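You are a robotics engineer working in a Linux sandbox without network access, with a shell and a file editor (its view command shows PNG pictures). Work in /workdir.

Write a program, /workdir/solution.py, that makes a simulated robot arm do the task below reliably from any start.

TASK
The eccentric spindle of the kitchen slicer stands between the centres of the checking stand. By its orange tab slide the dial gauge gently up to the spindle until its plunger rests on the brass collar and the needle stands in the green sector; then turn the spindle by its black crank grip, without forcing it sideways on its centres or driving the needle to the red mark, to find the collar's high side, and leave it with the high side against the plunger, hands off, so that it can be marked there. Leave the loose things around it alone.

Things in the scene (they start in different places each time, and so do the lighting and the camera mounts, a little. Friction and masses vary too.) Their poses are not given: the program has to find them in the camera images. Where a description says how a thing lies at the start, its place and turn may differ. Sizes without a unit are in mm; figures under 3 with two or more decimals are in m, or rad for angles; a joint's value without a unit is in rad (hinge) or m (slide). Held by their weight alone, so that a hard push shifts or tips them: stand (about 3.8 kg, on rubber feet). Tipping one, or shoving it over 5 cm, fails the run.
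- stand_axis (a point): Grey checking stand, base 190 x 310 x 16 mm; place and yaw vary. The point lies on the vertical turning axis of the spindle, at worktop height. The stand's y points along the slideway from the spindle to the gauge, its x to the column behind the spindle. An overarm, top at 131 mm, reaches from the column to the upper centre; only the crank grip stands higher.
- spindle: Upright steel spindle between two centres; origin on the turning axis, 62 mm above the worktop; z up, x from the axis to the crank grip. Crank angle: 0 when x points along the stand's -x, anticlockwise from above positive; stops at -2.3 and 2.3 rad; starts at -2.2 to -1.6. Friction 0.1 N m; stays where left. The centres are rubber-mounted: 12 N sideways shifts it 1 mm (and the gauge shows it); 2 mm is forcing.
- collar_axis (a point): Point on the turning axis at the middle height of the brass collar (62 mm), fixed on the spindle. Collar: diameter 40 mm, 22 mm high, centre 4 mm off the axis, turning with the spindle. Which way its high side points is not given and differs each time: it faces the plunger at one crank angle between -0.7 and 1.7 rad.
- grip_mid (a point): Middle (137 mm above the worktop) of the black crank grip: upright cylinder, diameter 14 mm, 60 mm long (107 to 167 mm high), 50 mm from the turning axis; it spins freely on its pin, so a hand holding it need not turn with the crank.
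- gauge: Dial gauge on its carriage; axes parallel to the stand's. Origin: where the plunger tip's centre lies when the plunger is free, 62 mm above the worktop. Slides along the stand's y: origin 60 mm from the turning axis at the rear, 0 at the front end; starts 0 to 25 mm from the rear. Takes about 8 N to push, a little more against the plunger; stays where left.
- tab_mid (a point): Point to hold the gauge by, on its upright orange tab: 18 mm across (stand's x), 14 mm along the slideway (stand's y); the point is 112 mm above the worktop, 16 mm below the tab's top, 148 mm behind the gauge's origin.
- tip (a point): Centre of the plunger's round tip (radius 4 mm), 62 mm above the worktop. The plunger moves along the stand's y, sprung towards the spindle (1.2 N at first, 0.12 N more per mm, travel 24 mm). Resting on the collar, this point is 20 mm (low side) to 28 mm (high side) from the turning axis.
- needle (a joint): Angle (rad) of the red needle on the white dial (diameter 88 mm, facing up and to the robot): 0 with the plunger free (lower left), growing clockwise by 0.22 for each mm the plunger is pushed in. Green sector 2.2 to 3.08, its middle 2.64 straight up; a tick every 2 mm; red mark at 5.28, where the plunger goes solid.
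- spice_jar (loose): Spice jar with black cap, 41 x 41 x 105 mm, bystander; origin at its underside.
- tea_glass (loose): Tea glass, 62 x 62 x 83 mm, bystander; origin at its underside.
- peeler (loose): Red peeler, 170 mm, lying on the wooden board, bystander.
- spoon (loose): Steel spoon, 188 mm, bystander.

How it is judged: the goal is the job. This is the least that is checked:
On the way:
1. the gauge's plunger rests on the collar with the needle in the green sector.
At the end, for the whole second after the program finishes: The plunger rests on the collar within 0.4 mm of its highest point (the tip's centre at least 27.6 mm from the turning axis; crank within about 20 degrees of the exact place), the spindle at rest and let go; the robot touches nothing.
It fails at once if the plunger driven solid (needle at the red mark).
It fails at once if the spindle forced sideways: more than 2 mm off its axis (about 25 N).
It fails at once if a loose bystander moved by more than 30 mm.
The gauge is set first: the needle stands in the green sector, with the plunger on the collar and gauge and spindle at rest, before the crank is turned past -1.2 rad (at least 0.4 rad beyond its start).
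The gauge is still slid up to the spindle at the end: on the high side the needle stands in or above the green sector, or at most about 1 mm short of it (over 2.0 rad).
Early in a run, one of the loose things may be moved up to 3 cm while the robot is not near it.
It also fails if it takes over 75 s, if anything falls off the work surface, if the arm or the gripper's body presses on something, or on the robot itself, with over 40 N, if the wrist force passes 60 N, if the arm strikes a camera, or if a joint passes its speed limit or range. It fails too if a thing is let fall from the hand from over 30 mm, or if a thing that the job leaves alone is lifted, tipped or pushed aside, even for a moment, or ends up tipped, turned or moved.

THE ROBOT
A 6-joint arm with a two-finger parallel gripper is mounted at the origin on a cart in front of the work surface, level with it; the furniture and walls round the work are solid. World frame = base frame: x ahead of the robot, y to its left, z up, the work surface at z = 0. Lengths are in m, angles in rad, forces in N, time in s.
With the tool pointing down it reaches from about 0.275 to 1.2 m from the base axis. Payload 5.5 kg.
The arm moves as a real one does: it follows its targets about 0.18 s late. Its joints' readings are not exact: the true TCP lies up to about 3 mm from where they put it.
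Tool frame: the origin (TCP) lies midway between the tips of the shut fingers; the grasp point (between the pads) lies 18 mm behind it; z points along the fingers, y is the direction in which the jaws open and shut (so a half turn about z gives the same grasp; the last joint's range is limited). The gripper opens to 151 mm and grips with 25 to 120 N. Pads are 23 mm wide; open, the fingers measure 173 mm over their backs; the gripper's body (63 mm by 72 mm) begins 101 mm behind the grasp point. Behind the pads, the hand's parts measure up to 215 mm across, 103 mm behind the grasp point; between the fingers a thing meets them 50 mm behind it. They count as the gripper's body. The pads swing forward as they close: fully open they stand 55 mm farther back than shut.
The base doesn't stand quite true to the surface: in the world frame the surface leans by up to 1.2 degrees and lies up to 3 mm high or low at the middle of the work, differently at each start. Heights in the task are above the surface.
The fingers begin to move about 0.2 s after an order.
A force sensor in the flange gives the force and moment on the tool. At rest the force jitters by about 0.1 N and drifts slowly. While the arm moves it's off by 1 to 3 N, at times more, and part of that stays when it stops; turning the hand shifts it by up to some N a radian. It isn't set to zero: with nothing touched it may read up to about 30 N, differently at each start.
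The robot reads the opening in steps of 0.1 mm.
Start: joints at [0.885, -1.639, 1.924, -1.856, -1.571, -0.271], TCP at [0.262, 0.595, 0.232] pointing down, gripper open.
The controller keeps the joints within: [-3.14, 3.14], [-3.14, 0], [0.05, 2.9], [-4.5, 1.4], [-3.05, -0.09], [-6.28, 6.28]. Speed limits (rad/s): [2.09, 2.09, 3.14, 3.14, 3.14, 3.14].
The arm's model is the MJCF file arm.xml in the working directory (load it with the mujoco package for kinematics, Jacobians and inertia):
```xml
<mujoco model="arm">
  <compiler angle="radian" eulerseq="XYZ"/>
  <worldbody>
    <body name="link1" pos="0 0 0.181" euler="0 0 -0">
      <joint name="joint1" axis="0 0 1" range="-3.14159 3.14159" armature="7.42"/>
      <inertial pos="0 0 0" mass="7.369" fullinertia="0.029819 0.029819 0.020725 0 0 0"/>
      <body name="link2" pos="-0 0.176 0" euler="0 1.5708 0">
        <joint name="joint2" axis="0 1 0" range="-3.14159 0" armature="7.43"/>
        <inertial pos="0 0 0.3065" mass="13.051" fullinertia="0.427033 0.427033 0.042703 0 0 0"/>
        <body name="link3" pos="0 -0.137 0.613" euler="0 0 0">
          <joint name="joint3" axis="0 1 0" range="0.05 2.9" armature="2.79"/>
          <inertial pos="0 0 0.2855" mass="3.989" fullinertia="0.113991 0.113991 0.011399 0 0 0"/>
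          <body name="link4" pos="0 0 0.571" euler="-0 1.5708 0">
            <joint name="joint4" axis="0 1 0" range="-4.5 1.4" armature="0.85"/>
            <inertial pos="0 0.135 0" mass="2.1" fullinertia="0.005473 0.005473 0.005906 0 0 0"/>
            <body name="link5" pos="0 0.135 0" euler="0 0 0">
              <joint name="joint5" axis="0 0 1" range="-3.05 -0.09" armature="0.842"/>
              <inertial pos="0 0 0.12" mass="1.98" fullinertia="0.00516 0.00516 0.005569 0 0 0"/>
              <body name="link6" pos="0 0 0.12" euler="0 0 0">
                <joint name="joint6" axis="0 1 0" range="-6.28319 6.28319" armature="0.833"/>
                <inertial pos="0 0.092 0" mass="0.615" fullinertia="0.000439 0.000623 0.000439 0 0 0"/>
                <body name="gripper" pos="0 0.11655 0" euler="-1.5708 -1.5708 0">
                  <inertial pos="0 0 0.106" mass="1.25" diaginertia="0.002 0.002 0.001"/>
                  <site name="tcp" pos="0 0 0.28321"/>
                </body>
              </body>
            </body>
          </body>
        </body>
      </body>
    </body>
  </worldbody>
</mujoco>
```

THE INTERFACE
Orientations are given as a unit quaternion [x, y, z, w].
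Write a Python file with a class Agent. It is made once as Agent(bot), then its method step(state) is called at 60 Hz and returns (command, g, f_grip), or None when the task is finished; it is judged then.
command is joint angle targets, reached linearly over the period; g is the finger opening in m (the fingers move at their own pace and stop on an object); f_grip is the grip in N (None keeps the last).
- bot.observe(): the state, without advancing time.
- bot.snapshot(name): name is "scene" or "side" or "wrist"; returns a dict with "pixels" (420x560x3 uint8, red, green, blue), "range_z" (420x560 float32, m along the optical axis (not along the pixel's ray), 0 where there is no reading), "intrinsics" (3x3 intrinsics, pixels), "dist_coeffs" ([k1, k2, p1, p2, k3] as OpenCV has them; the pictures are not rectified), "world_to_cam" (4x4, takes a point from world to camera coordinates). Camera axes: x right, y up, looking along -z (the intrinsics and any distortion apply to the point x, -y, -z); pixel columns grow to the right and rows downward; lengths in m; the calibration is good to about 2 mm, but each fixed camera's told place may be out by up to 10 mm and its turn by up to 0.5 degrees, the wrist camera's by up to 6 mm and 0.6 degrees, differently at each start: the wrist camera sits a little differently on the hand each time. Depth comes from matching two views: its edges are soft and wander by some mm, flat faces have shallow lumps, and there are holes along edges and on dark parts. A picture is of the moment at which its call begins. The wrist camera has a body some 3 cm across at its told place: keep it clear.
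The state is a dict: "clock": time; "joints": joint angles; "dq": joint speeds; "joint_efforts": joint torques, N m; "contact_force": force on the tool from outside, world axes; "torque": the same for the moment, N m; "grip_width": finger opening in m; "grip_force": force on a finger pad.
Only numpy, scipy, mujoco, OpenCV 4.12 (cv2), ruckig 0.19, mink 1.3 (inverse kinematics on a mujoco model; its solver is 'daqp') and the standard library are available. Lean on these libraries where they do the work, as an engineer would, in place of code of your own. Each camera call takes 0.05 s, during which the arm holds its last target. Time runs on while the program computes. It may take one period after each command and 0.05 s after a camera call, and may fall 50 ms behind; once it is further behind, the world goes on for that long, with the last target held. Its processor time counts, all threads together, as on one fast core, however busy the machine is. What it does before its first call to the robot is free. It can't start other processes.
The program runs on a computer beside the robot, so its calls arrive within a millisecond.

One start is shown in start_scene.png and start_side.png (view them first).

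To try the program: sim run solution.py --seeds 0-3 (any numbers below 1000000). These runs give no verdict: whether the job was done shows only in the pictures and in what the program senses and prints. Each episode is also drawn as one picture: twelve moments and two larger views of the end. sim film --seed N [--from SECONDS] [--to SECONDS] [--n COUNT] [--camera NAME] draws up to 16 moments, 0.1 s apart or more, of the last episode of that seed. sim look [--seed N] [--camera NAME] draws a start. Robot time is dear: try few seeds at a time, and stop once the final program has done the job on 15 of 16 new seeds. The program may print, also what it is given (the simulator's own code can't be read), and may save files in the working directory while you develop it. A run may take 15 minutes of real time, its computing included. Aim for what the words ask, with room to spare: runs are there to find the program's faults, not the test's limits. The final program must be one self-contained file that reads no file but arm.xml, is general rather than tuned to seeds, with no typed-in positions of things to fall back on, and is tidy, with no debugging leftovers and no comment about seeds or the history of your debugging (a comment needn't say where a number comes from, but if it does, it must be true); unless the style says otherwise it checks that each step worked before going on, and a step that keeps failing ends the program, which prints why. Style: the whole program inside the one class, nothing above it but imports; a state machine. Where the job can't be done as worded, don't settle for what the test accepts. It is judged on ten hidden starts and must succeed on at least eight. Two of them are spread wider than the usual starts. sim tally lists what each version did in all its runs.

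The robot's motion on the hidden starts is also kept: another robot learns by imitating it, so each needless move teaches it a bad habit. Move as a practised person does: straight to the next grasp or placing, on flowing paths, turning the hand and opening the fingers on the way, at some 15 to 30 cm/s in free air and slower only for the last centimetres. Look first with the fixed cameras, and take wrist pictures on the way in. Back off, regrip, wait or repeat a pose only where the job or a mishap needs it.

View /workdir/start_scene.png

View /workdir/start_side.png

```bash
cd /workdir; ls -la; sim --help; nproc; python -V; python -c "import matplotlib"
```

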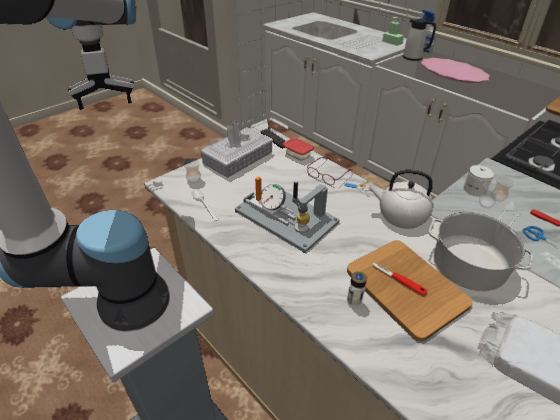

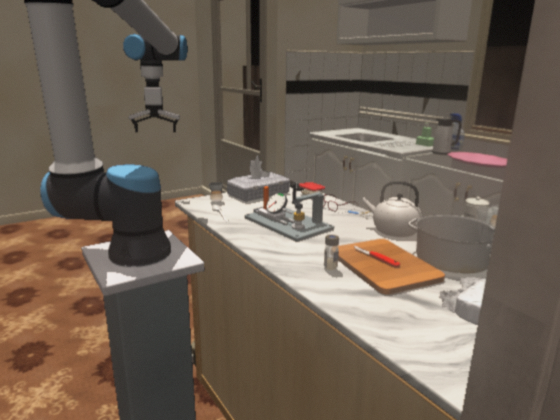

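```text
total 640
drwxr-xr-x  3 agent agent   4096 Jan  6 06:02 .
drwxr-xr-x 23 root  root    4096 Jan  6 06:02 ..
-rw-r--r--  1 agent agent   1917 Jan  1  1970 arm.xml
drwxr-xr-x  2 agent agent   4096 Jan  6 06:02 pics
-rw-r--r--  1 agent agent 311795 Jan  1  1970 start_scene.png
-rw-r--r--  1 agent agent 319974 Jan  1  1970 start_side.png
usage: sim [-h] {run,look,film,tally} ...

positional arguments:
  {run,look,film,tally}

options:
  -h, --help            show this help message and exit
4
Python 3.13.15
Traceback (most recent call last):
  File "<string>", line 1, in <module>
    import matplotlib
ModuleNotFoundError: No module named 'matplotlib'
```

```bash
cd /workdir; for c in run look film tally; do sim $c --help; done; ls pics; sim look --seed 1 --camera wrist; sim look --seed 2; cat arm.xml | head -5
```

```text
usage: sim run [-h] [--seeds SEEDS] [--film] program

positional arguments:
  program

options:
  -h, --help     show this help message and exit
  --seeds SEEDS
  --film
usage: sim look [-h] [--seed SEED] [--camera CAMERA]

options:
  -h, --help       show this help message and exit
  --seed SEED
  --camera CAMERA
usage: sim film [-h] [--seed SEED] [--from START] [--to STOP] [--n N]
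                [--camera CAMERA]

options:
  -h, --help       show this help message and exit
  --seed SEED
  --from START
  --to STOP
  --n N
  --camera CAMERA
usage: sim tally [-h] [program]

positional arguments:
  program

options:
  -h, --help  show this help message and exit
picture: /workdir/pics/look_1.png
picture: /workdir/pics/look_2.png
<mujoco model="arm">
  <compiler angle="radian" eulerseq="XYZ"/>
  <worldbody>
    <body name="link1" pos="0 0 0.181" euler="0 0 -0">
      <joint name="joint1" axis="0 0 1" range="-3.14159 3.14159" armature="7.42"/>
```

View /workdir/pics/look_1.png

View /workdir/pics/look_2.png

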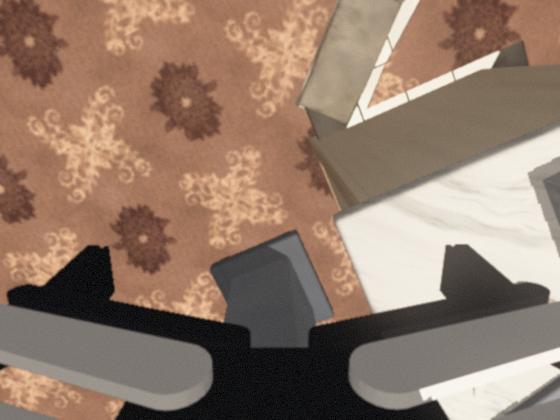

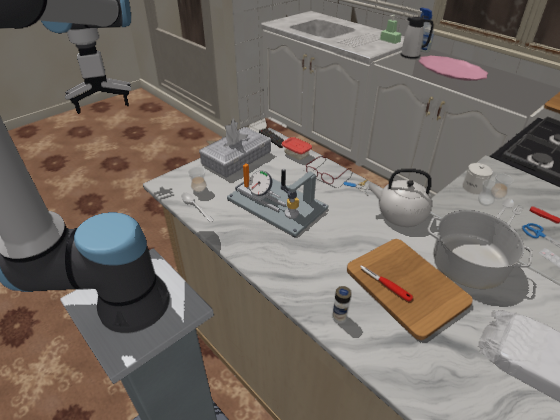

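```bash
cd /workdir; mkdir -p dev data; cat > dev/cap.py <<'E'
import numpy as np, pickle, time, os
class Agent:
    def __init__(s, bot): s.bot=bot
    def step(s, st):
        d={n:s.bot.snapshot(n) for n in ("scene","side","wrist")}
        d['st']=st
        k=len([f for f in os.listdir('/workdir/data') if f.startswith('cap')])
        pickle.dump(d,open(f'/workdir/data/cap_{time.time_ns()}.pkl','wb'))
        print(os.getcwd(), st)
        for n in ("scene","side","wrist"):
            print(n,d[n]['intrinsics'].round(1).tolist(),d[n]['dist_coeffs'],np.linalg.inv(d[n]['world_to_cam']).round(3).tolist())
        return None
E
time sim run dev/cap.py --seeds 0-5; ls data pics
```

```text
seed 0: ran (1.45 s)
  peaks (forces smoothed over 0.04 s; joint_speed as a share of its limit): {'wrist_N': 0.03, 'joint_speed': 0.0}
  printed:
    /workdir {'clock': 0.0, 'joints': array([ 0.88499845, -1.63870065,  1.92420275, -1.85629936, -1.5707984 ,
           -0.27100423]), 'dq': array([ 0.00049604, -0.00019303, -0.00028897, -0.00101789, -0.00014001,
           -0.0002237 ]), 'joint_efforts': array([-1.06639511e-02, -4.07292413e+01, -4.70846312e+01, -4.52511419e+00,
           -1.33717653e-02,  8.78086425e-03]), 'contact_force': array([  4.19238438,   7.61192447, -12.72153269]), 'torque': array([ 0.1794597 , -0.23932328, -0.08357198]), 'grip_force': 0.0, 'grip_width': 0.150756}
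    scene [[409.4, 0.0, 279.4], [0.0, 409.4, 210.7], [0.0, 0.0, 1.0]] [-0.06101419  0.          0.          0.          0.        ] [[0.721, 0.457, -0.521, -0.178], [-0.692, 0.434, -0.577, -0.782], [-0.037, 0.776, 0.629, 0.892], [0.0, 0.0, 0.0, 1.0]]
    side [[434.4, 0.0, 278.5], [0.0, 434.4, 205.9], [0.0, 0.0, 1.0]] [-0.00703039  0.          0.          0.          0.        ] [[0.831, 0.188, -0.524, -0.342], [-0.555, 0.226, -0.8, -1.315], [-0.032, 0.956, 0.292, 0.564], [0.0, 0.0, 0.0, 1.0]]
    wrist [[403.7, 0.0, 274.4], [0.0, 403.7, 204.4], [0.0, 0.0, 1.0]] [-0.00358282  0.          0.          0.          0.        ] [[0.915, 0.384, 0.121, 0.289], [-0.403, 0.873, 0.275, 0.671], [0.0, -0.301, 0.954, 0.456], [0.0, 0.0, 0.0, 1.0]]
seed 1: ran (1.45 s)
  peaks (forces smoothed over 0.04 s; joint_speed as a share of its limit): {'wrist_N': 0.03, 'joint_speed': 0.0}
  printed:
    /workdir {'clock': 0.0, 'joints': array([ 0.88500035, -1.63869886,  1.92420038, -1.85630142, -1.57079774,
           -0.27099901]), 'dq': array([-1.98752202e-04,  3.51774716e-05, -1.01036669e-03,  2.21347169e-04,
            2.91258139e-04,  1.06448126e-03]), 'joint_efforts': array([-8.73801294e-01, -3.91141930e+01, -4.73773234e+01, -4.58387686e+00,
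           -3.76360602e-03,  2.03121483e-02]), 'contact_force': array([ 1.01036763, -7.57454634, -3.28899587]), 'torque': array([-0.07601855,  0.03331737, -0.09271236]), 'grip_force': 0.0, 'grip_width': 0.150756}
    scene [[409.4, 0.0, 279.4], [0.0, 409.4, 210.7], [0.0, 0.0, 1.0]] [-0.06101419  0.          0.          0.          0.        ] [[0.729, 0.446, -0.519, -0.146], [-0.685, 0.458, -0.567, -0.751], [-0.015, 0.769, 0.639, 0.907], [0.0, 0.0, 0.0, 1.0]]
    side [[434.4, 0.0, 278.5], [0.0, 434.4, 205.9], [0.0, 0.0, 1.0]] [-0.00703039  0.          0.          0.          0.        ] [[0.834, 0.205, -0.512, -0.315], [-0.551, 0.27, -0.79, -1.303], [-0.024, 0.941, 0.338, 0.613], [0.0, 0.0, 0.0, 1.0]]
    wrist [[403.7, 0.0, 274.4], [0.0, 403.7, 204.4], [0.0, 0.0, 1.0]] [-0.00358282  0.          0.          0.          0.        ] [[0.915, 0.384, 0.121, 0.289], [-0.403, 0.873, 0.275, 0.671], [0.0, -0.301, 0.954, 0.456], [0.0, 0.0, 0.0, 1.0]]
seed 2: ran (1.45 s)
  peaks (forces smoothed over 0.04 s; joint_speed as a share of its limit): {'wrist_N': 0.04, 'joint_speed': 0.0}
  printed:
    /workdir {'clock': 0.0, 'joints': array([ 0.88500301, -1.63869882,  1.92420148, -1.85629954, -1.57079995,
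           -0.27099763]), 'dq': array([-0.00037548, -0.00038701,  0.0004476 ,  0.00030949,  0.00053475,
           -0.00062644]), 'joint_efforts': array([ 1.95900645e-01, -4.11574713e+01, -4.70129743e+01, -4.51127151e+00,
           -6.89222845e-03, -1.56669074e-02]), 'contact_force': array([ -0.3174397 ,  -2.6250225 , -11.00187101]), 'torque': array([ 0.10392863,  0.14532511, -0.03701268]), 'grip_force': 0.0, 'grip_width': 0.150756}
    scene [[409.4, 0.0, 279.4], [0.0, 409.4, 210.7], [0.0, 0.0, 1.0]] [-0.06101419  0.          0.          0.          0.        ] [[0.733, 0.43, -0.527, -0.188], [-0.68, 0.456, -0.574, -0.781], [-0.007, 0.779, 0.627, 0.889], [0.0, 0.0, 0.0, 1.0]]
    side [[434.4, 0.0, 278.5], [0.0, 434.4, 205.9], [0.0, 0.0, 1.0]] [-0.00703039  0.          0.          0.          0.        ] [[0.839, 0.171, -0.516, -0.32], [-0.543, 0.225, -0.809, -1.315], [-0.023, 0.959, 0.282, 0.574], [0.0, 0.0, 0.0, 1.0]]
    wrist [[403.7, 0.0, 274.4], [0.0, 403.7, 204.4], [0.0, 0.0, 1.0]] [-0.00358282  0.          0.          0.          0.        ] [[0.915, 0.384, 0.121, 0.289], [-0.403, 0.873, 0.275, 0.671], [0.0, -0.301, 0.954, 0.456], [0.0, 0.0, 0.0, 1.0]]
seed 3: ran (1.45 s)
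  peaks (forces smoothed over 0.04 s; joint_speed as a share of its limit): {'wrist_N': 0.05, 'joint_speed': 0.0}
  printed:
    /workdir {'clock': 0.0, 'joints': array([ 0.88500099, -1.63869903,  1.92419939, -1.85629993, -1.57079519,
           -0.27100004]), 'dq': array([-0.00028515,  0.00043833,  0.00023291,  0.00083953, -0.00046496,
           -0.0005862 ]), 'joint_efforts': array([ 1.02982803e+00, -4.15267705e+01, -4.69473902e+01, -4.47351877e+00,
            5.88978947e-02, -3.03414821e-03]), 'contact_force': array([3.6895144 , 0.2025901 , 0.76923377]), 'torque': array([ 0.00416405, -0.05024119, -0.02117549]), 'grip_force': 0.0, 'grip_width': 0.150756}
    scene [[409.4, 0.0, 279.4], [0.0, 409.4, 210.7], [0.0, 0.0, 1.0]] [-0.06101419  0.          0.          0.          0.        ] [[0.754, 0.387, -0.531, -0.192], [-0.656, 0.485, -0.578, -0.761], [0.034, 0.784, 0.62, 0.887], [0.0, 0.0, 0.0, 1.0]]
    side [[434.4, 0.0, 278.5], [0.0, 434.4, 205.9], [0.0, 0.0, 1.0]] [-0.00703039  0.          0.          0.          0.        ] [[0.839, 0.127, -0.529, -0.354], [-0.542, 0.276, -0.794, -1.311], [0.045, 0.953, 0.301, 0.566], [0.0, 0.0, 0.0, 1.0]]
    wrist [[403.7, 0.0, 274.4], [0.0, 403.7, 204.4], [0.0, 0.0, 1.0]] [-0.00358282  0.          0.          0.          0.        ] [[0.915, 0.384, 0.121, 0.289], [-0.403, 0.873, 0.275, 0.671], [0.0, -0.301, 0.954, 0.456], [0.0, 0.0, 0.0, 1.0]]
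seed 4: ran (1.45 s)
  peaks (forces smoothed over 0.04 s; joint_speed as a share of its limit): {'wrist_N': 0.03, 'joint_speed': 0.0}
  printed:
    /workdir {'clock': 0.0, 'joints': array([ 0.8850007 , -1.63869886,  1.92420088, -1.85629839, -1.57079748,
           -0.27100009]), 'dq': array([ 1.66068363e-04,  2.20949381e-04,  4.66587710e-06, -6.70194417e-04,
           -5.35952162e-04,  3.54909428e-04]), 'joint_efforts': array([-6.30892372e-01, -3.92482590e+01, -4.73800714e+01, -4.57534447e+00,
           -2.89540526e-02, -1.18983630e-02]), 'contact_force': array([-9.42894715, -0.98640628, -2.73842491]), 'torque': array([ 0.00119172,  0.29250485, -0.10207713]), 'grip_force': 0.0, 'grip_width': 0.150756}
    scene [[409.4, 0.0, 279.4], [0.0, 409.4, 210.7], [0.0, 0.0, 1.0]] [-0.06101419  0.          0.          0.          0.        ] [[0.729, 0.455, -0.511, -0.157], [-0.684, 0.48, -0.549, -0.743], [-0.004, 0.75, 0.662, 0.934], [0.0, 0.0, 0.0, 1.0]]
    side [[434.4, 0.0, 278.5], [0.0, 434.4, 205.9], [0.0, 0.0, 1.0]] [-0.00703039  0.          0.          0.          0.        ] [[0.835, 0.167, -0.525, -0.329], [-0.55, 0.27, -0.79, -1.302], [0.01, 0.948, 0.317, 0.617], [0.0, 0.0, 0.0, 1.0]]
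    wrist [[403.7, 0.0, 274.4], [0.0, 403.7, 204.4], [0.0, 0.0, 1.0]] [-0.00358282  0.          0.          0.          0.        ] [[0.915, 0.384, 0.121, 0.289], [-0.403, 0.873, 0.275, 0.671], [0.0, -0.301, 0.954, 0.456], [0.0, 0.0, 0.0, 1.0]]
seed 5: ran (1.45 s)
  peaks (forces smoothed over 0.04 s; joint_speed as a share of its limit): {'wrist_N': 0.04, 'joint_speed': 0.0}
  printed:
    /workdir {'clock': 0.0, 'joints': array([ 0.88500114, -1.63870092,  1.92420042, -1.85630285, -1.57079712,
           -0.27100274]), 'dq': array([ 2.47889634e-04,  1.03821316e-03, -4.55742621e-04, -7.96466068e-04,
            4.21885230e-04, -3.02433002e-05]), 'joint_efforts': array([-6.05119191e-03, -4.12196205e+01, -4.70357386e+01, -4.49224203e+00,
           -4.85766094e-02,  1.02182797e-02]), 'contact_force': array([ 1.55639226, -8.88566382, -1.80447977]), 'torque': array([-0.53602754, -0.16962205,  0.36776763]), 'grip_force': 0.0, 'grip_width': 0.150756}
    scene [[409.4, 0.0, 279.4], [0.0, 409.4, 210.7], [0.0, 0.0, 1.0]] [-0.06101419  0.          0.          0.          0.        ] [[0.717, 0.44, -0.54, -0.17], [-0.697, 0.427, -0.577, -0.757], [-0.023, 0.79, 0.613, 0.884], [0.0, 0.0, 0.0, 1.0]]
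    side [[434.4, 0.0, 278.5], [0.0, 434.4, 205.9], [0.0, 0.0, 1.0]] [-0.00703039  0.          0.          0.          0.        ] [[0.848, 0.177, -0.499, -0.316], [-0.529, 0.229, -0.817, -1.325], [-0.031, 0.957, 0.288, 0.565], [0.0, 0.0, 0.0, 1.0]]
    wrist [[403.7, 0.0, 274.4], [0.0, 403.7, 204.4], [0.0, 0.0, 1.0]] [-0.00358282  0.          0.          0.          0.        ] [[0.915, 0.384, 0.121, 0.289], [-0.403, 0.873, 0.275, 0.671], [0.0, -0.301, 0.954, 0.456], [0.0, 0.0, 0.0, 1.0]]
6 run
data:
cap_1799215420187006995.pkl
cap_1799215420545013750.pkl
cap_1799215422707405271.pkl
cap_1799215422840854098.pkl
cap_1799215434838974217.pkl
cap_1799215434861542577.pkl

pics:
look_1.png
look_2.png

real	0m29.020s
user	0m0.088s
sys	0m0.026s
```

```bash
cd /workdir; cat > dev/u.py <<'E'
import numpy as np, cv2, pickle, glob
def cloud(s):
    h,w=s['range_z'].shape
    uv=np.stack(np.meshgrid(np.arange(w),np.arange(h)),-1).reshape(-1,1,2).astype(np.float32)
    n=cv2.undistortPoints(uv,s['intrinsics'],np.array(s['dist_coeffs'])).reshape(h,w,2)
    z=s['range_z']
    p=np.stack([n[...,0]*z,-n[...,1]*z,-z],-1)
    T=np.linalg.inv(s['world_to_cam'])
    return p@T[:3,:3].T+T[:3,3]
def top(s,x0,y1,W,res,zr=(-0.01,0.17),r=1):
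    P=cloud(s); m=(s['range_z']>0)&(P[...,2]<0.2); p=P[m]; c=s['pixels'][m]
    o=np.argsort(p[:,2]); p=p[o]; c=c[o]
    n=int(W/res); a=np.zeros((n,n,3),np.uint8); b=a.copy()
    zc=cv2.applyColorMap((np.clip((p[:,2]-zr[0])/(zr[1]-zr[0]),0,1)*255).astype(np.uint8),cv2.COLORMAP_TURBO)[:,0]
    u=((p[:,0]-x0)/res).astype(int); v=((y1-p[:,1])/res).astype(int)
    k=(u>=r)&(u<n-r)&(v>=r)&(v<n-r)
    for du in range(r+1):
      for dv in range(r+1):
        a[v[k]+dv,u[k]+du]=c[k][:,::-1]; b[v[k]+dv,u[k]+du]=zc[k]
    return np.hstack([a,b])
E
cat > dev/v1.py <<'E'
from u import *
fs=sorted(glob.glob('../data/cap_*'))
D=[pickle.load(open(f,'rb')) for f in fs]
rows=[]
for d in D:
    rows.append(np.hstack([cv2.resize(d[n]['pixels'][150:270,210:360,::-1],None,fx=3,fy=3,interpolation=cv2.INTER_CUBIC) for n in('scene','side')]))
cv2.imwrite('../pics/a.png',np.vstack([np.hstack(rows[i:i+2]) for i in (0,2,4)]))
cv2.imwrite('../pics/b.png',np.vstack([np.hstack([top(d[n],0.25,0.5,0.8,0.002) for n in('scene','side')]) for d in D[:3]]))
E
cd dev; python v1.py
```

View /workdir/pics/a.png

View /workdir/pics/b.png

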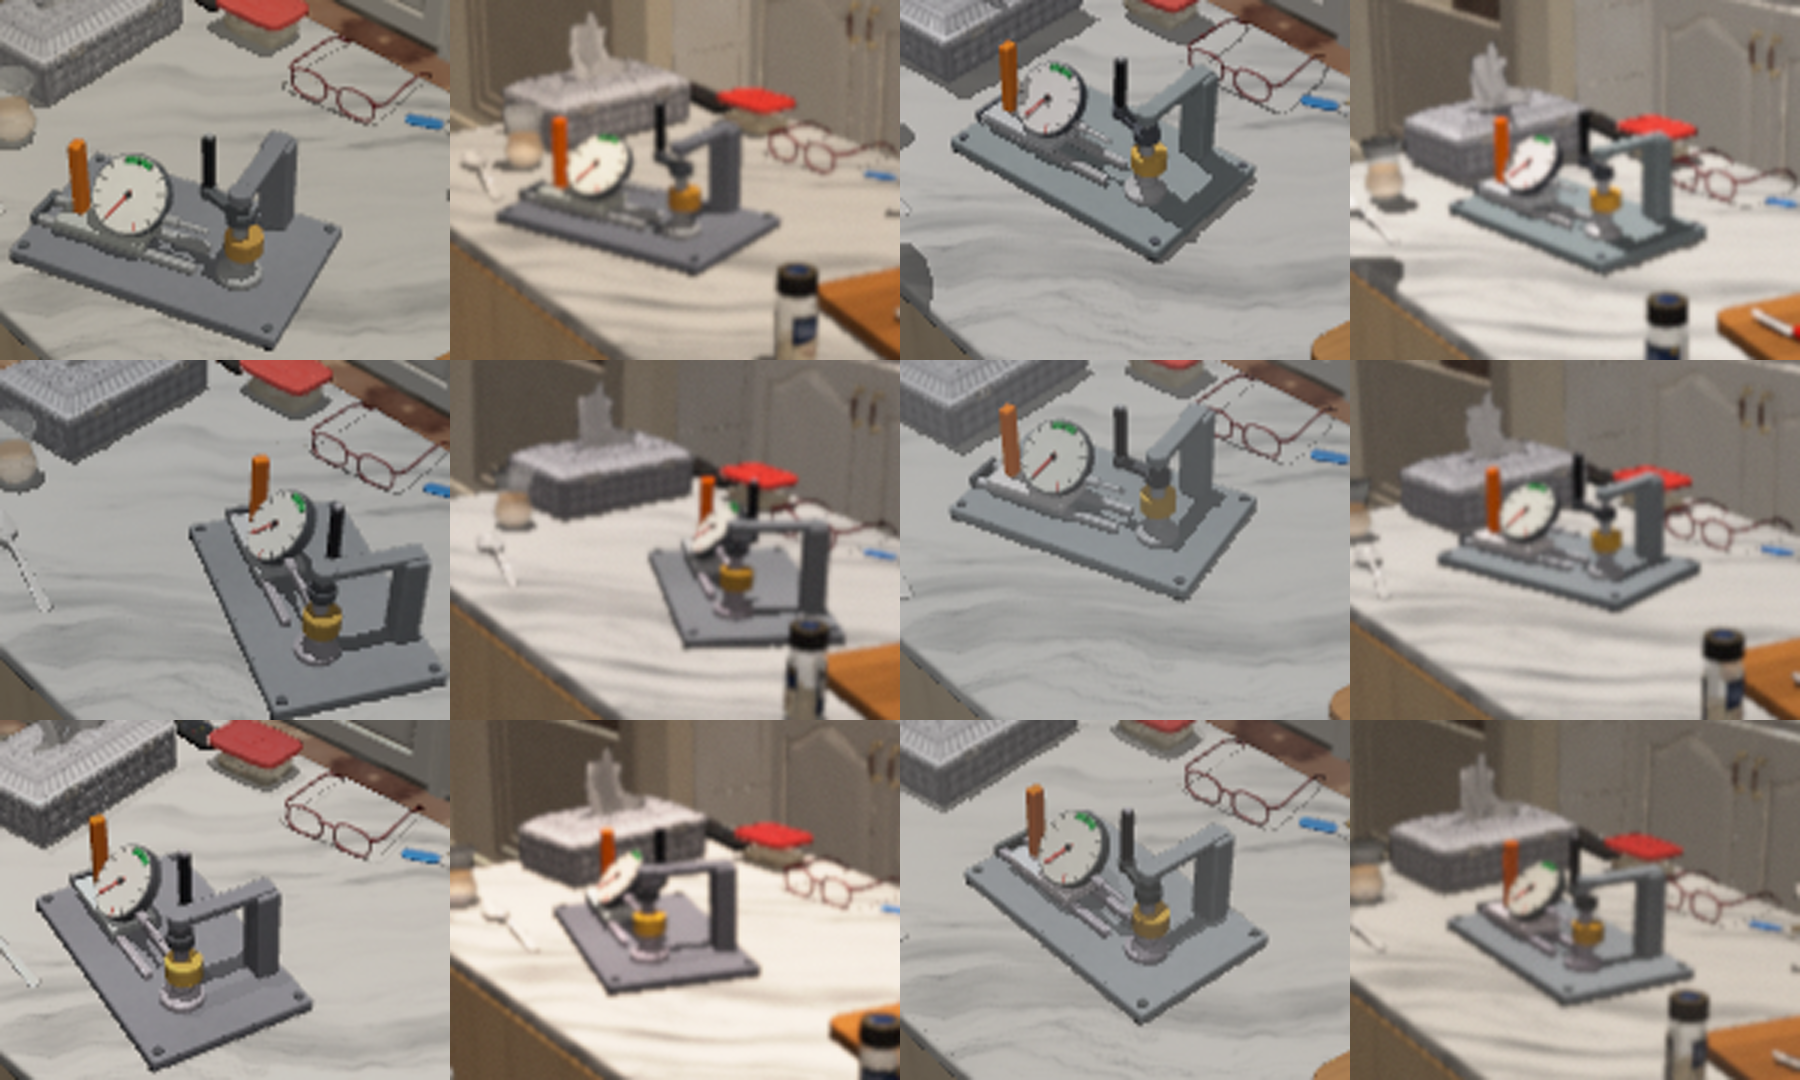

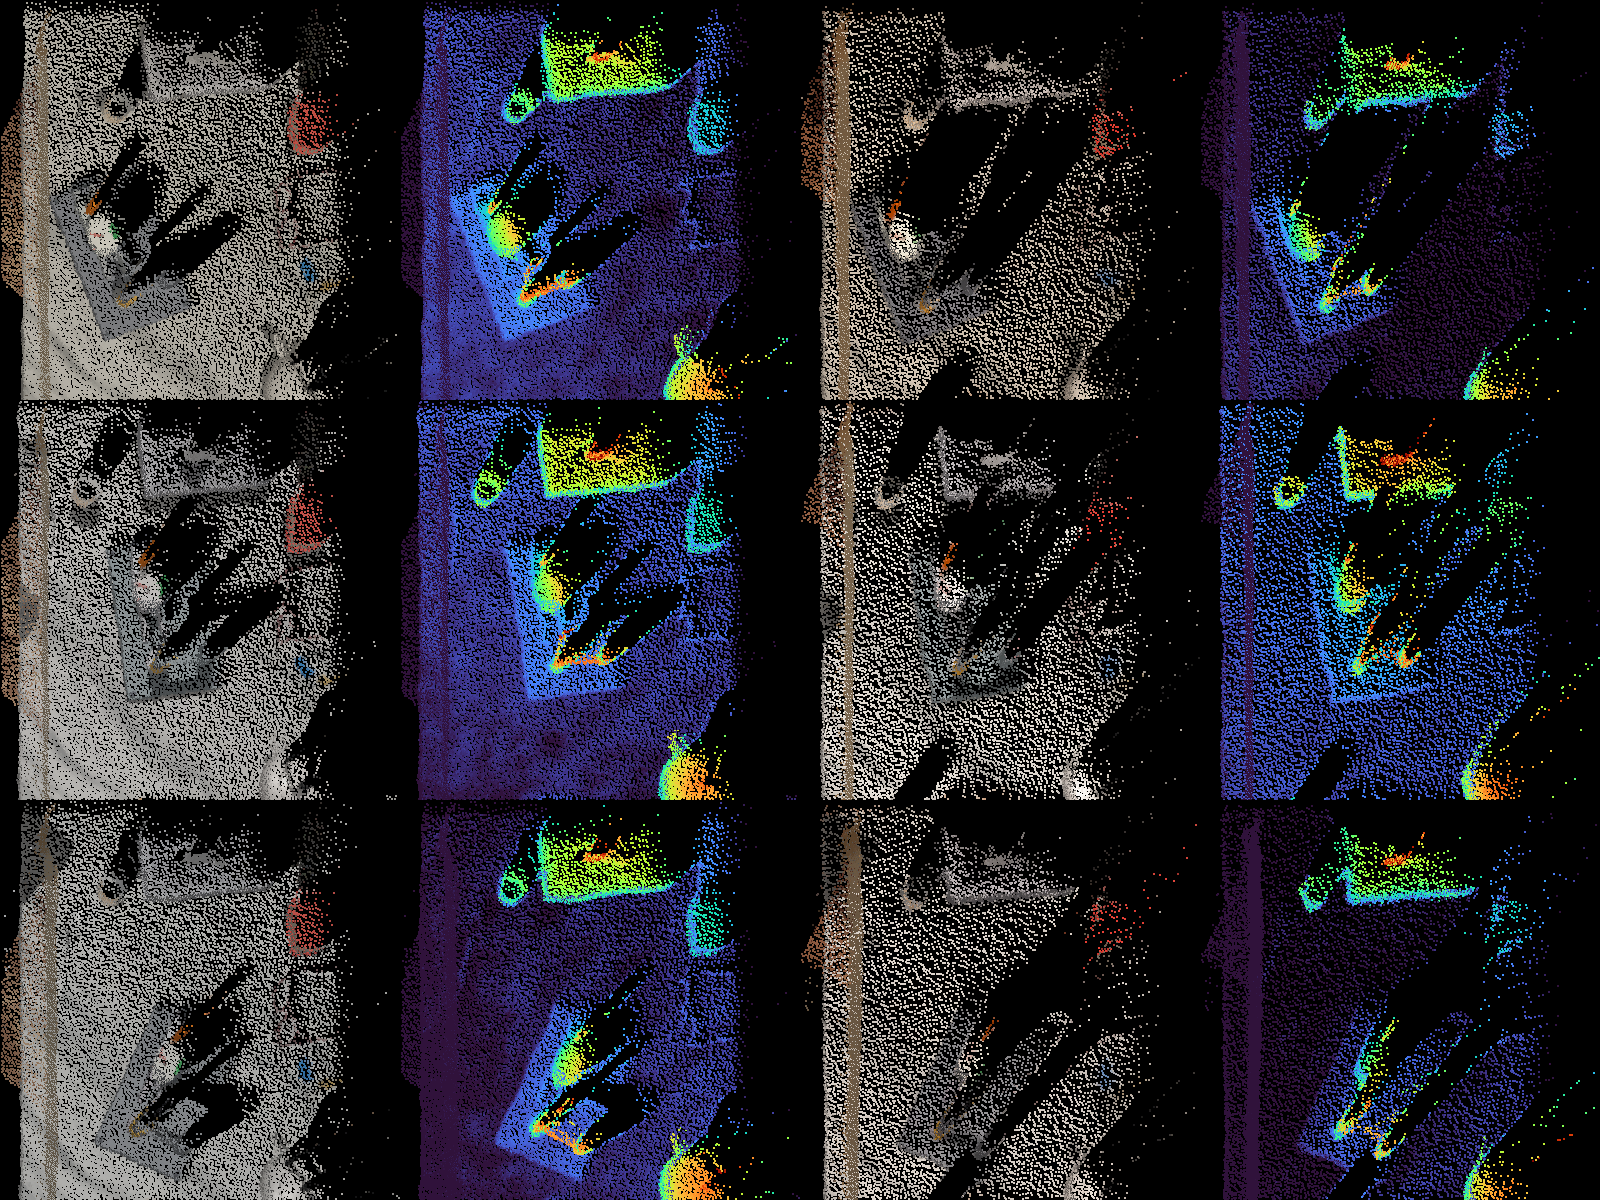

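```bash
cd /workdir; cat > dev/v2.py <<'E'
from u import *
for f in sorted(glob.glob('../data/cap_*')):
    d=pickle.load(open(f,'rb'))
    for n in('scene','side'):
        s=d[n];P=cloud(s);hsv=cv2.cvtColor(s['pixels'],cv2.COLOR_RGB2HSV)
        m=(hsv[...,0]>=5)&(hsv[...,0]<=30)&(hsv[...,1]>110)&(hsv[...,2]>50)&(s['range_z']>0)&(P[...,2]>0.03)&(P[...,2]<0.16)&(P[...,0]>0.25)&(P[...,0]<1.1)
        k,l,st,_=cv2.connectedComponentsWithStats(m.astype(np.uint8))
        for i in range(1,k):
            if st[i,4]>=8: print(n,st[i,4],np.median(P[l==i],0).round(3),np.median(hsv[l==i],0))
    print()
import mujoco
m=mujoco.MjModel.from_xml_path('../arm.xml');dd=mujoco.MjData(m);dd.qpos[:]=d['st']['joints'];mujoco.mj_kinematics(m,dd)
T=np.eye(4);T[:3,:3]=dd.site_xmat[0].reshape(3,3);T[:3,3]=dd.site_xpos[0];print(T.round(4));print((np.linalg.inv(T)@np.linalg.inv(d['wrist']['world_to_cam'])).round(4))
E
cd dev; python v2.py
```

```text
scene 121 [0.43  0.081 0.076] [ 13. 222. 133.]
scene 98 [ 0.495 -0.101  0.065] [ 19. 161. 114.]
side 79 [0.435 0.08  0.07 ] [ 12. 252. 171.]
side 74 [ 0.497 -0.115  0.056] [ 17. 193. 133.]

scene 104 [0.536 0.178 0.08 ] [ 13. 219. 123.]
scene 85 [ 0.562 -0.033  0.066] [ 19. 157. 116.]
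side 62 [0.542 0.178 0.099] [ 12.  241.5 171. ]
side 57 [ 0.564 -0.034  0.072] [ 18. 188. 148.]
side 9 [ 0.553 -0.334  0.032] [ 14. 146. 201.]
side 10 [ 0.557 -0.389  0.032] [ 12.  180.5 181.5]
side 22 [ 0.566 -0.424  0.033] [  7.5 206.5 189.5]

scene 74 [0.607 0.029 0.081] [ 12.  216.5 112. ]
scene 112 [ 0.519 -0.16   0.058] [ 20. 153.  87.]
side 27 [0.624 0.036 0.089] [ 10. 232. 137.]
side 69 [ 0.527 -0.162  0.052] [ 18. 188. 107.]

scene 97 [0.528 0.165 0.094] [ 11. 151. 129.]
scene 31 [ 0.579 -0.024  0.079] [ 20. 111. 115.]
scene 21 [ 0.501 -0.388  0.04 ] [ 14. 118. 144.]
scene 20 [ 0.56  -0.513  0.034] [ 10.  151.  151.5]
side 66 [0.53  0.178 0.07 ] [ 11. 229. 144.]
side 46 [ 0.583 -0.02   0.057] [ 19.  183.5 120.5]

scene 76 [0.52  0.157 0.092] [ 12.  223.5 118.5]
scene 110 [ 0.459 -0.043  0.061] [ 20. 161. 121.]
scene 11 [ 0.494 -0.478  0.047] [ 15. 140. 162.]
side 53 [0.512 0.155 0.109] [ 10. 230. 152.]
side 84 [ 0.451 -0.045  0.072] [ 18. 197. 139.]
side 23 [ 0.463 -0.48   0.08 ] [ 14. 169. 137.]
side 9 [ 0.582 -0.446  0.031] [ 13. 150. 195.]
side 22 [ 0.596 -0.514  0.033] [  8.  214.  230.5]

scene 81 [0.53  0.118 0.085] [ 10. 144. 111.]
scene 81 [ 0.517 -0.081  0.075] [ 19. 121. 115.]
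scene 45 [ 0.51  -0.351  0.039] [ 15. 131. 156.]
scene 10 [ 0.567 -0.46   0.032] [ 10.5 159.  163.5]
scene 18 [ 0.578 -0.488  0.033] [ 10.5 162.  157.5]
scene 18 [ 0.494 -0.423  0.031] [ 15.  137.  149.5]
scene 11 [ 0.517 -0.43   0.031] [ 15. 139. 148.]
scene 73 [ 0.542 -0.489  0.031] [ 15. 143. 147.]
scene 61 [ 0.591 -0.547  0.033] [ 15. 146. 155.]
scene 22 [ 0.645 -0.592  0.03 ] [ 15.  143.  168.5]
scene 38 [ 0.542 -0.544  0.031] [ 15. 143. 157.]
scene 61 [ 0.485 -0.5    0.031] [ 15. 140. 155.]
scene 9 [ 0.596 -0.595  0.031] [ 15. 142. 173.]
scene 17 [ 0.578 -0.608  0.031] [ 15. 142. 172.]
scene 10 [ 0.561 -0.6    0.031] [ 15. 142. 169.]
scene 72 [ 0.476 -0.584  0.031] [ 15. 140. 175.]
side 51 [0.539 0.12  0.094] [ 10. 203. 128.]
side 65 [ 0.523 -0.087  0.064] [ 18. 166. 116.]

[[ 0.403   0.9152 -0.      0.262 ]
 [ 0.9152 -0.403  -0.      0.5949]
 [-0.      0.     -1.      0.232 ]
 [ 0.      0.      0.      1.    ]]
[[ 4.000e-04  9.537e-01  3.006e-01  8.070e-02]
 [ 1.000e+00 -3.000e-04 -2.000e-04 -6.400e-03]
 [-1.000e-04  3.006e-01 -9.537e-01 -2.239e-01]
 [ 0.000e+00  0.000e+00  0.000e+00  1.000e+00]]
```

```bash
cd /workdir; cat > dev/explore.py <<'E'
import numpy as np, pickle, time, cv2, mujoco, sys
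from scipy.spatial.transform import Rotation as Rot
sys.path.insert(0,'/workdir/dev')
from u import cloud
class Agent:
    def __init__(s, bot):
        s.bot=bot; s.m=mujoco.MjModel.from_xml_path('arm.xml'); s.d=mujoco.MjData(s.m); s.g=s.run(); s.log=[]; s.pics=[]
    def fk(s,q):
        s.d.qpos[:]=q; mujoco.mj_kinematics(s.m,s.d); mujoco.mj_comPos(s.m,s.d)
        return s.d.site_xpos[0].copy(), s.d.site_xmat[0].reshape(3,3).copy()
    def ik(s,p,a):
        R=np.array([[np.cos(a),np.sin(a),0],[np.sin(a),-np.cos(a),0],[0,0,-1]]).T
        q=s.q.copy()
        for i in range(4):
            pp,RR=s.fk(q); J=np.zeros((6,6)); mujoco.mj_jacSite(s.m,s.d,J[:3],J[3:],0)
            q+=np.linalg.solve(J,np.r_[p-pp,Rot.from_matrix(R@RR.T).as_rotvec()])
        s.q=q; return q
    def go(s,p,a,T,w):
        p0,a0=s.p,s.a; n=int(T*60)
        for i in range(1,n+1):
            u=i/n; u=u**3*(10-15*u+6*u*u)
            s.p=p0+(p-p0)*u; s.a=a0+(a-a0)*u
            yield s.ik(s.p,s.a),w,25
    def run(s):
        s.q=s.st['joints'].copy(); s.p,R=s.fk(s.q); s.a=np.arctan2(R[1,0],R[0,0])
        im=s.bot.snapshot('scene'); s.pics.append(('scene',im,s.st)); P=cloud(im); hsv=cv2.cvtColor(im['pixels'],cv2.COLOR_RGB2HSV)
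        m=(hsv[...,1]>105)&(hsv[...,2]>50)&(im['range_z']>0)&(P[...,2]>0.05)&(P[...,2]<0.16)&(P[...,0]>0.3)&(P[...,0]<0.7)&(abs(P[...,1])<0.25)
        tab=np.median(P[m&(hsv[...,0]>=8)&(hsv[...,0]<=14)],0); col=np.median(P[m&(hsv[...,0]>=17)&(hsv[...,0]<=23)],0)+[.008,.012,0]
        y=tab-col; y[2]=0; L=np.linalg.norm(y); y/=L; x=np.array([y[1],-y[0],0]); yaw=np.arctan2(x[1],x[0]); col[2]=0
        print(col,yaw,L)
        for (px,py,pz,a,w,T) in [(0,.15,.26,180,.05,2.5),(0,L,.2,180,.05,1),(0,L,.145,180,.03,.8),(0,L,.145,180,.014,.1),(0,.05,.2,180,.014,1.2),(0,.05,.2,135,.014,1),(0,.05,.19,90,.04,1),(0,-.05,.19,135,.014,1.2),(0,.1,.22,250,0,1.6)]:
            yield from s.go(col+x*px+y*py+[0,0,pz],yaw+np.radians(a),T,w)
            for i in range(30): yield s.q,w,25
            s.pics.append(('wrist',s.bot.snapshot('wrist'),s.st))
            yield s.q,w,25
        pickle.dump((s.pics,s.log,col,yaw),open(f'/workdir/data/ex_{time.time_ns()}.pkl','wb'))
    def step(s, st):
        s.st=st; r=next(s.g,None)
        if r: s.log.append((st,r))
        return r
E
sim run dev/explore.py --seeds 1; cat > dev/v3.py <<'E'
from u import *
pics,log,col,yaw=pickle.load(open(sorted(glob.glob('../data/ex_*'))[-1],'rb'))
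I=[p[1]['pixels'][...,::-1] for p in pics[1:]]
cv2.imwrite('../pics/a.png',np.vstack([np.hstack(I[i:i+3]) for i in (0,3,6)]))
I=[cv2.applyColorMap((np.clip(cloud(p[1])[...,2]/.2+.05,0,1)*255).astype(np.uint8),cv2.COLORMAP_TURBO)*(p[1]['range_z']>0)[...,None] for p in pics[1:]]
cv2.imwrite('../pics/b.png',np.vstack([np.hstack(I[i:i+3]) for i in (0,3,6)]))
E
cd dev; python v3.py
```

View /workdir/pics/a.png

View /workdir/pics/b.png

```text
seed 1: ran (16.85 s)
  peaks (forces smoothed over 0.04 s; joint_speed as a share of its limit): {'wrist_N': 1.03, 'joint_speed': 0.86}
  printed:
    [ 0.50350177 -0.08943638  0.        ] 0.4066925137419521 0.18599811991593976
seed 1 drawn, picture: /workdir/pics/film_7_1.png
1 run
```

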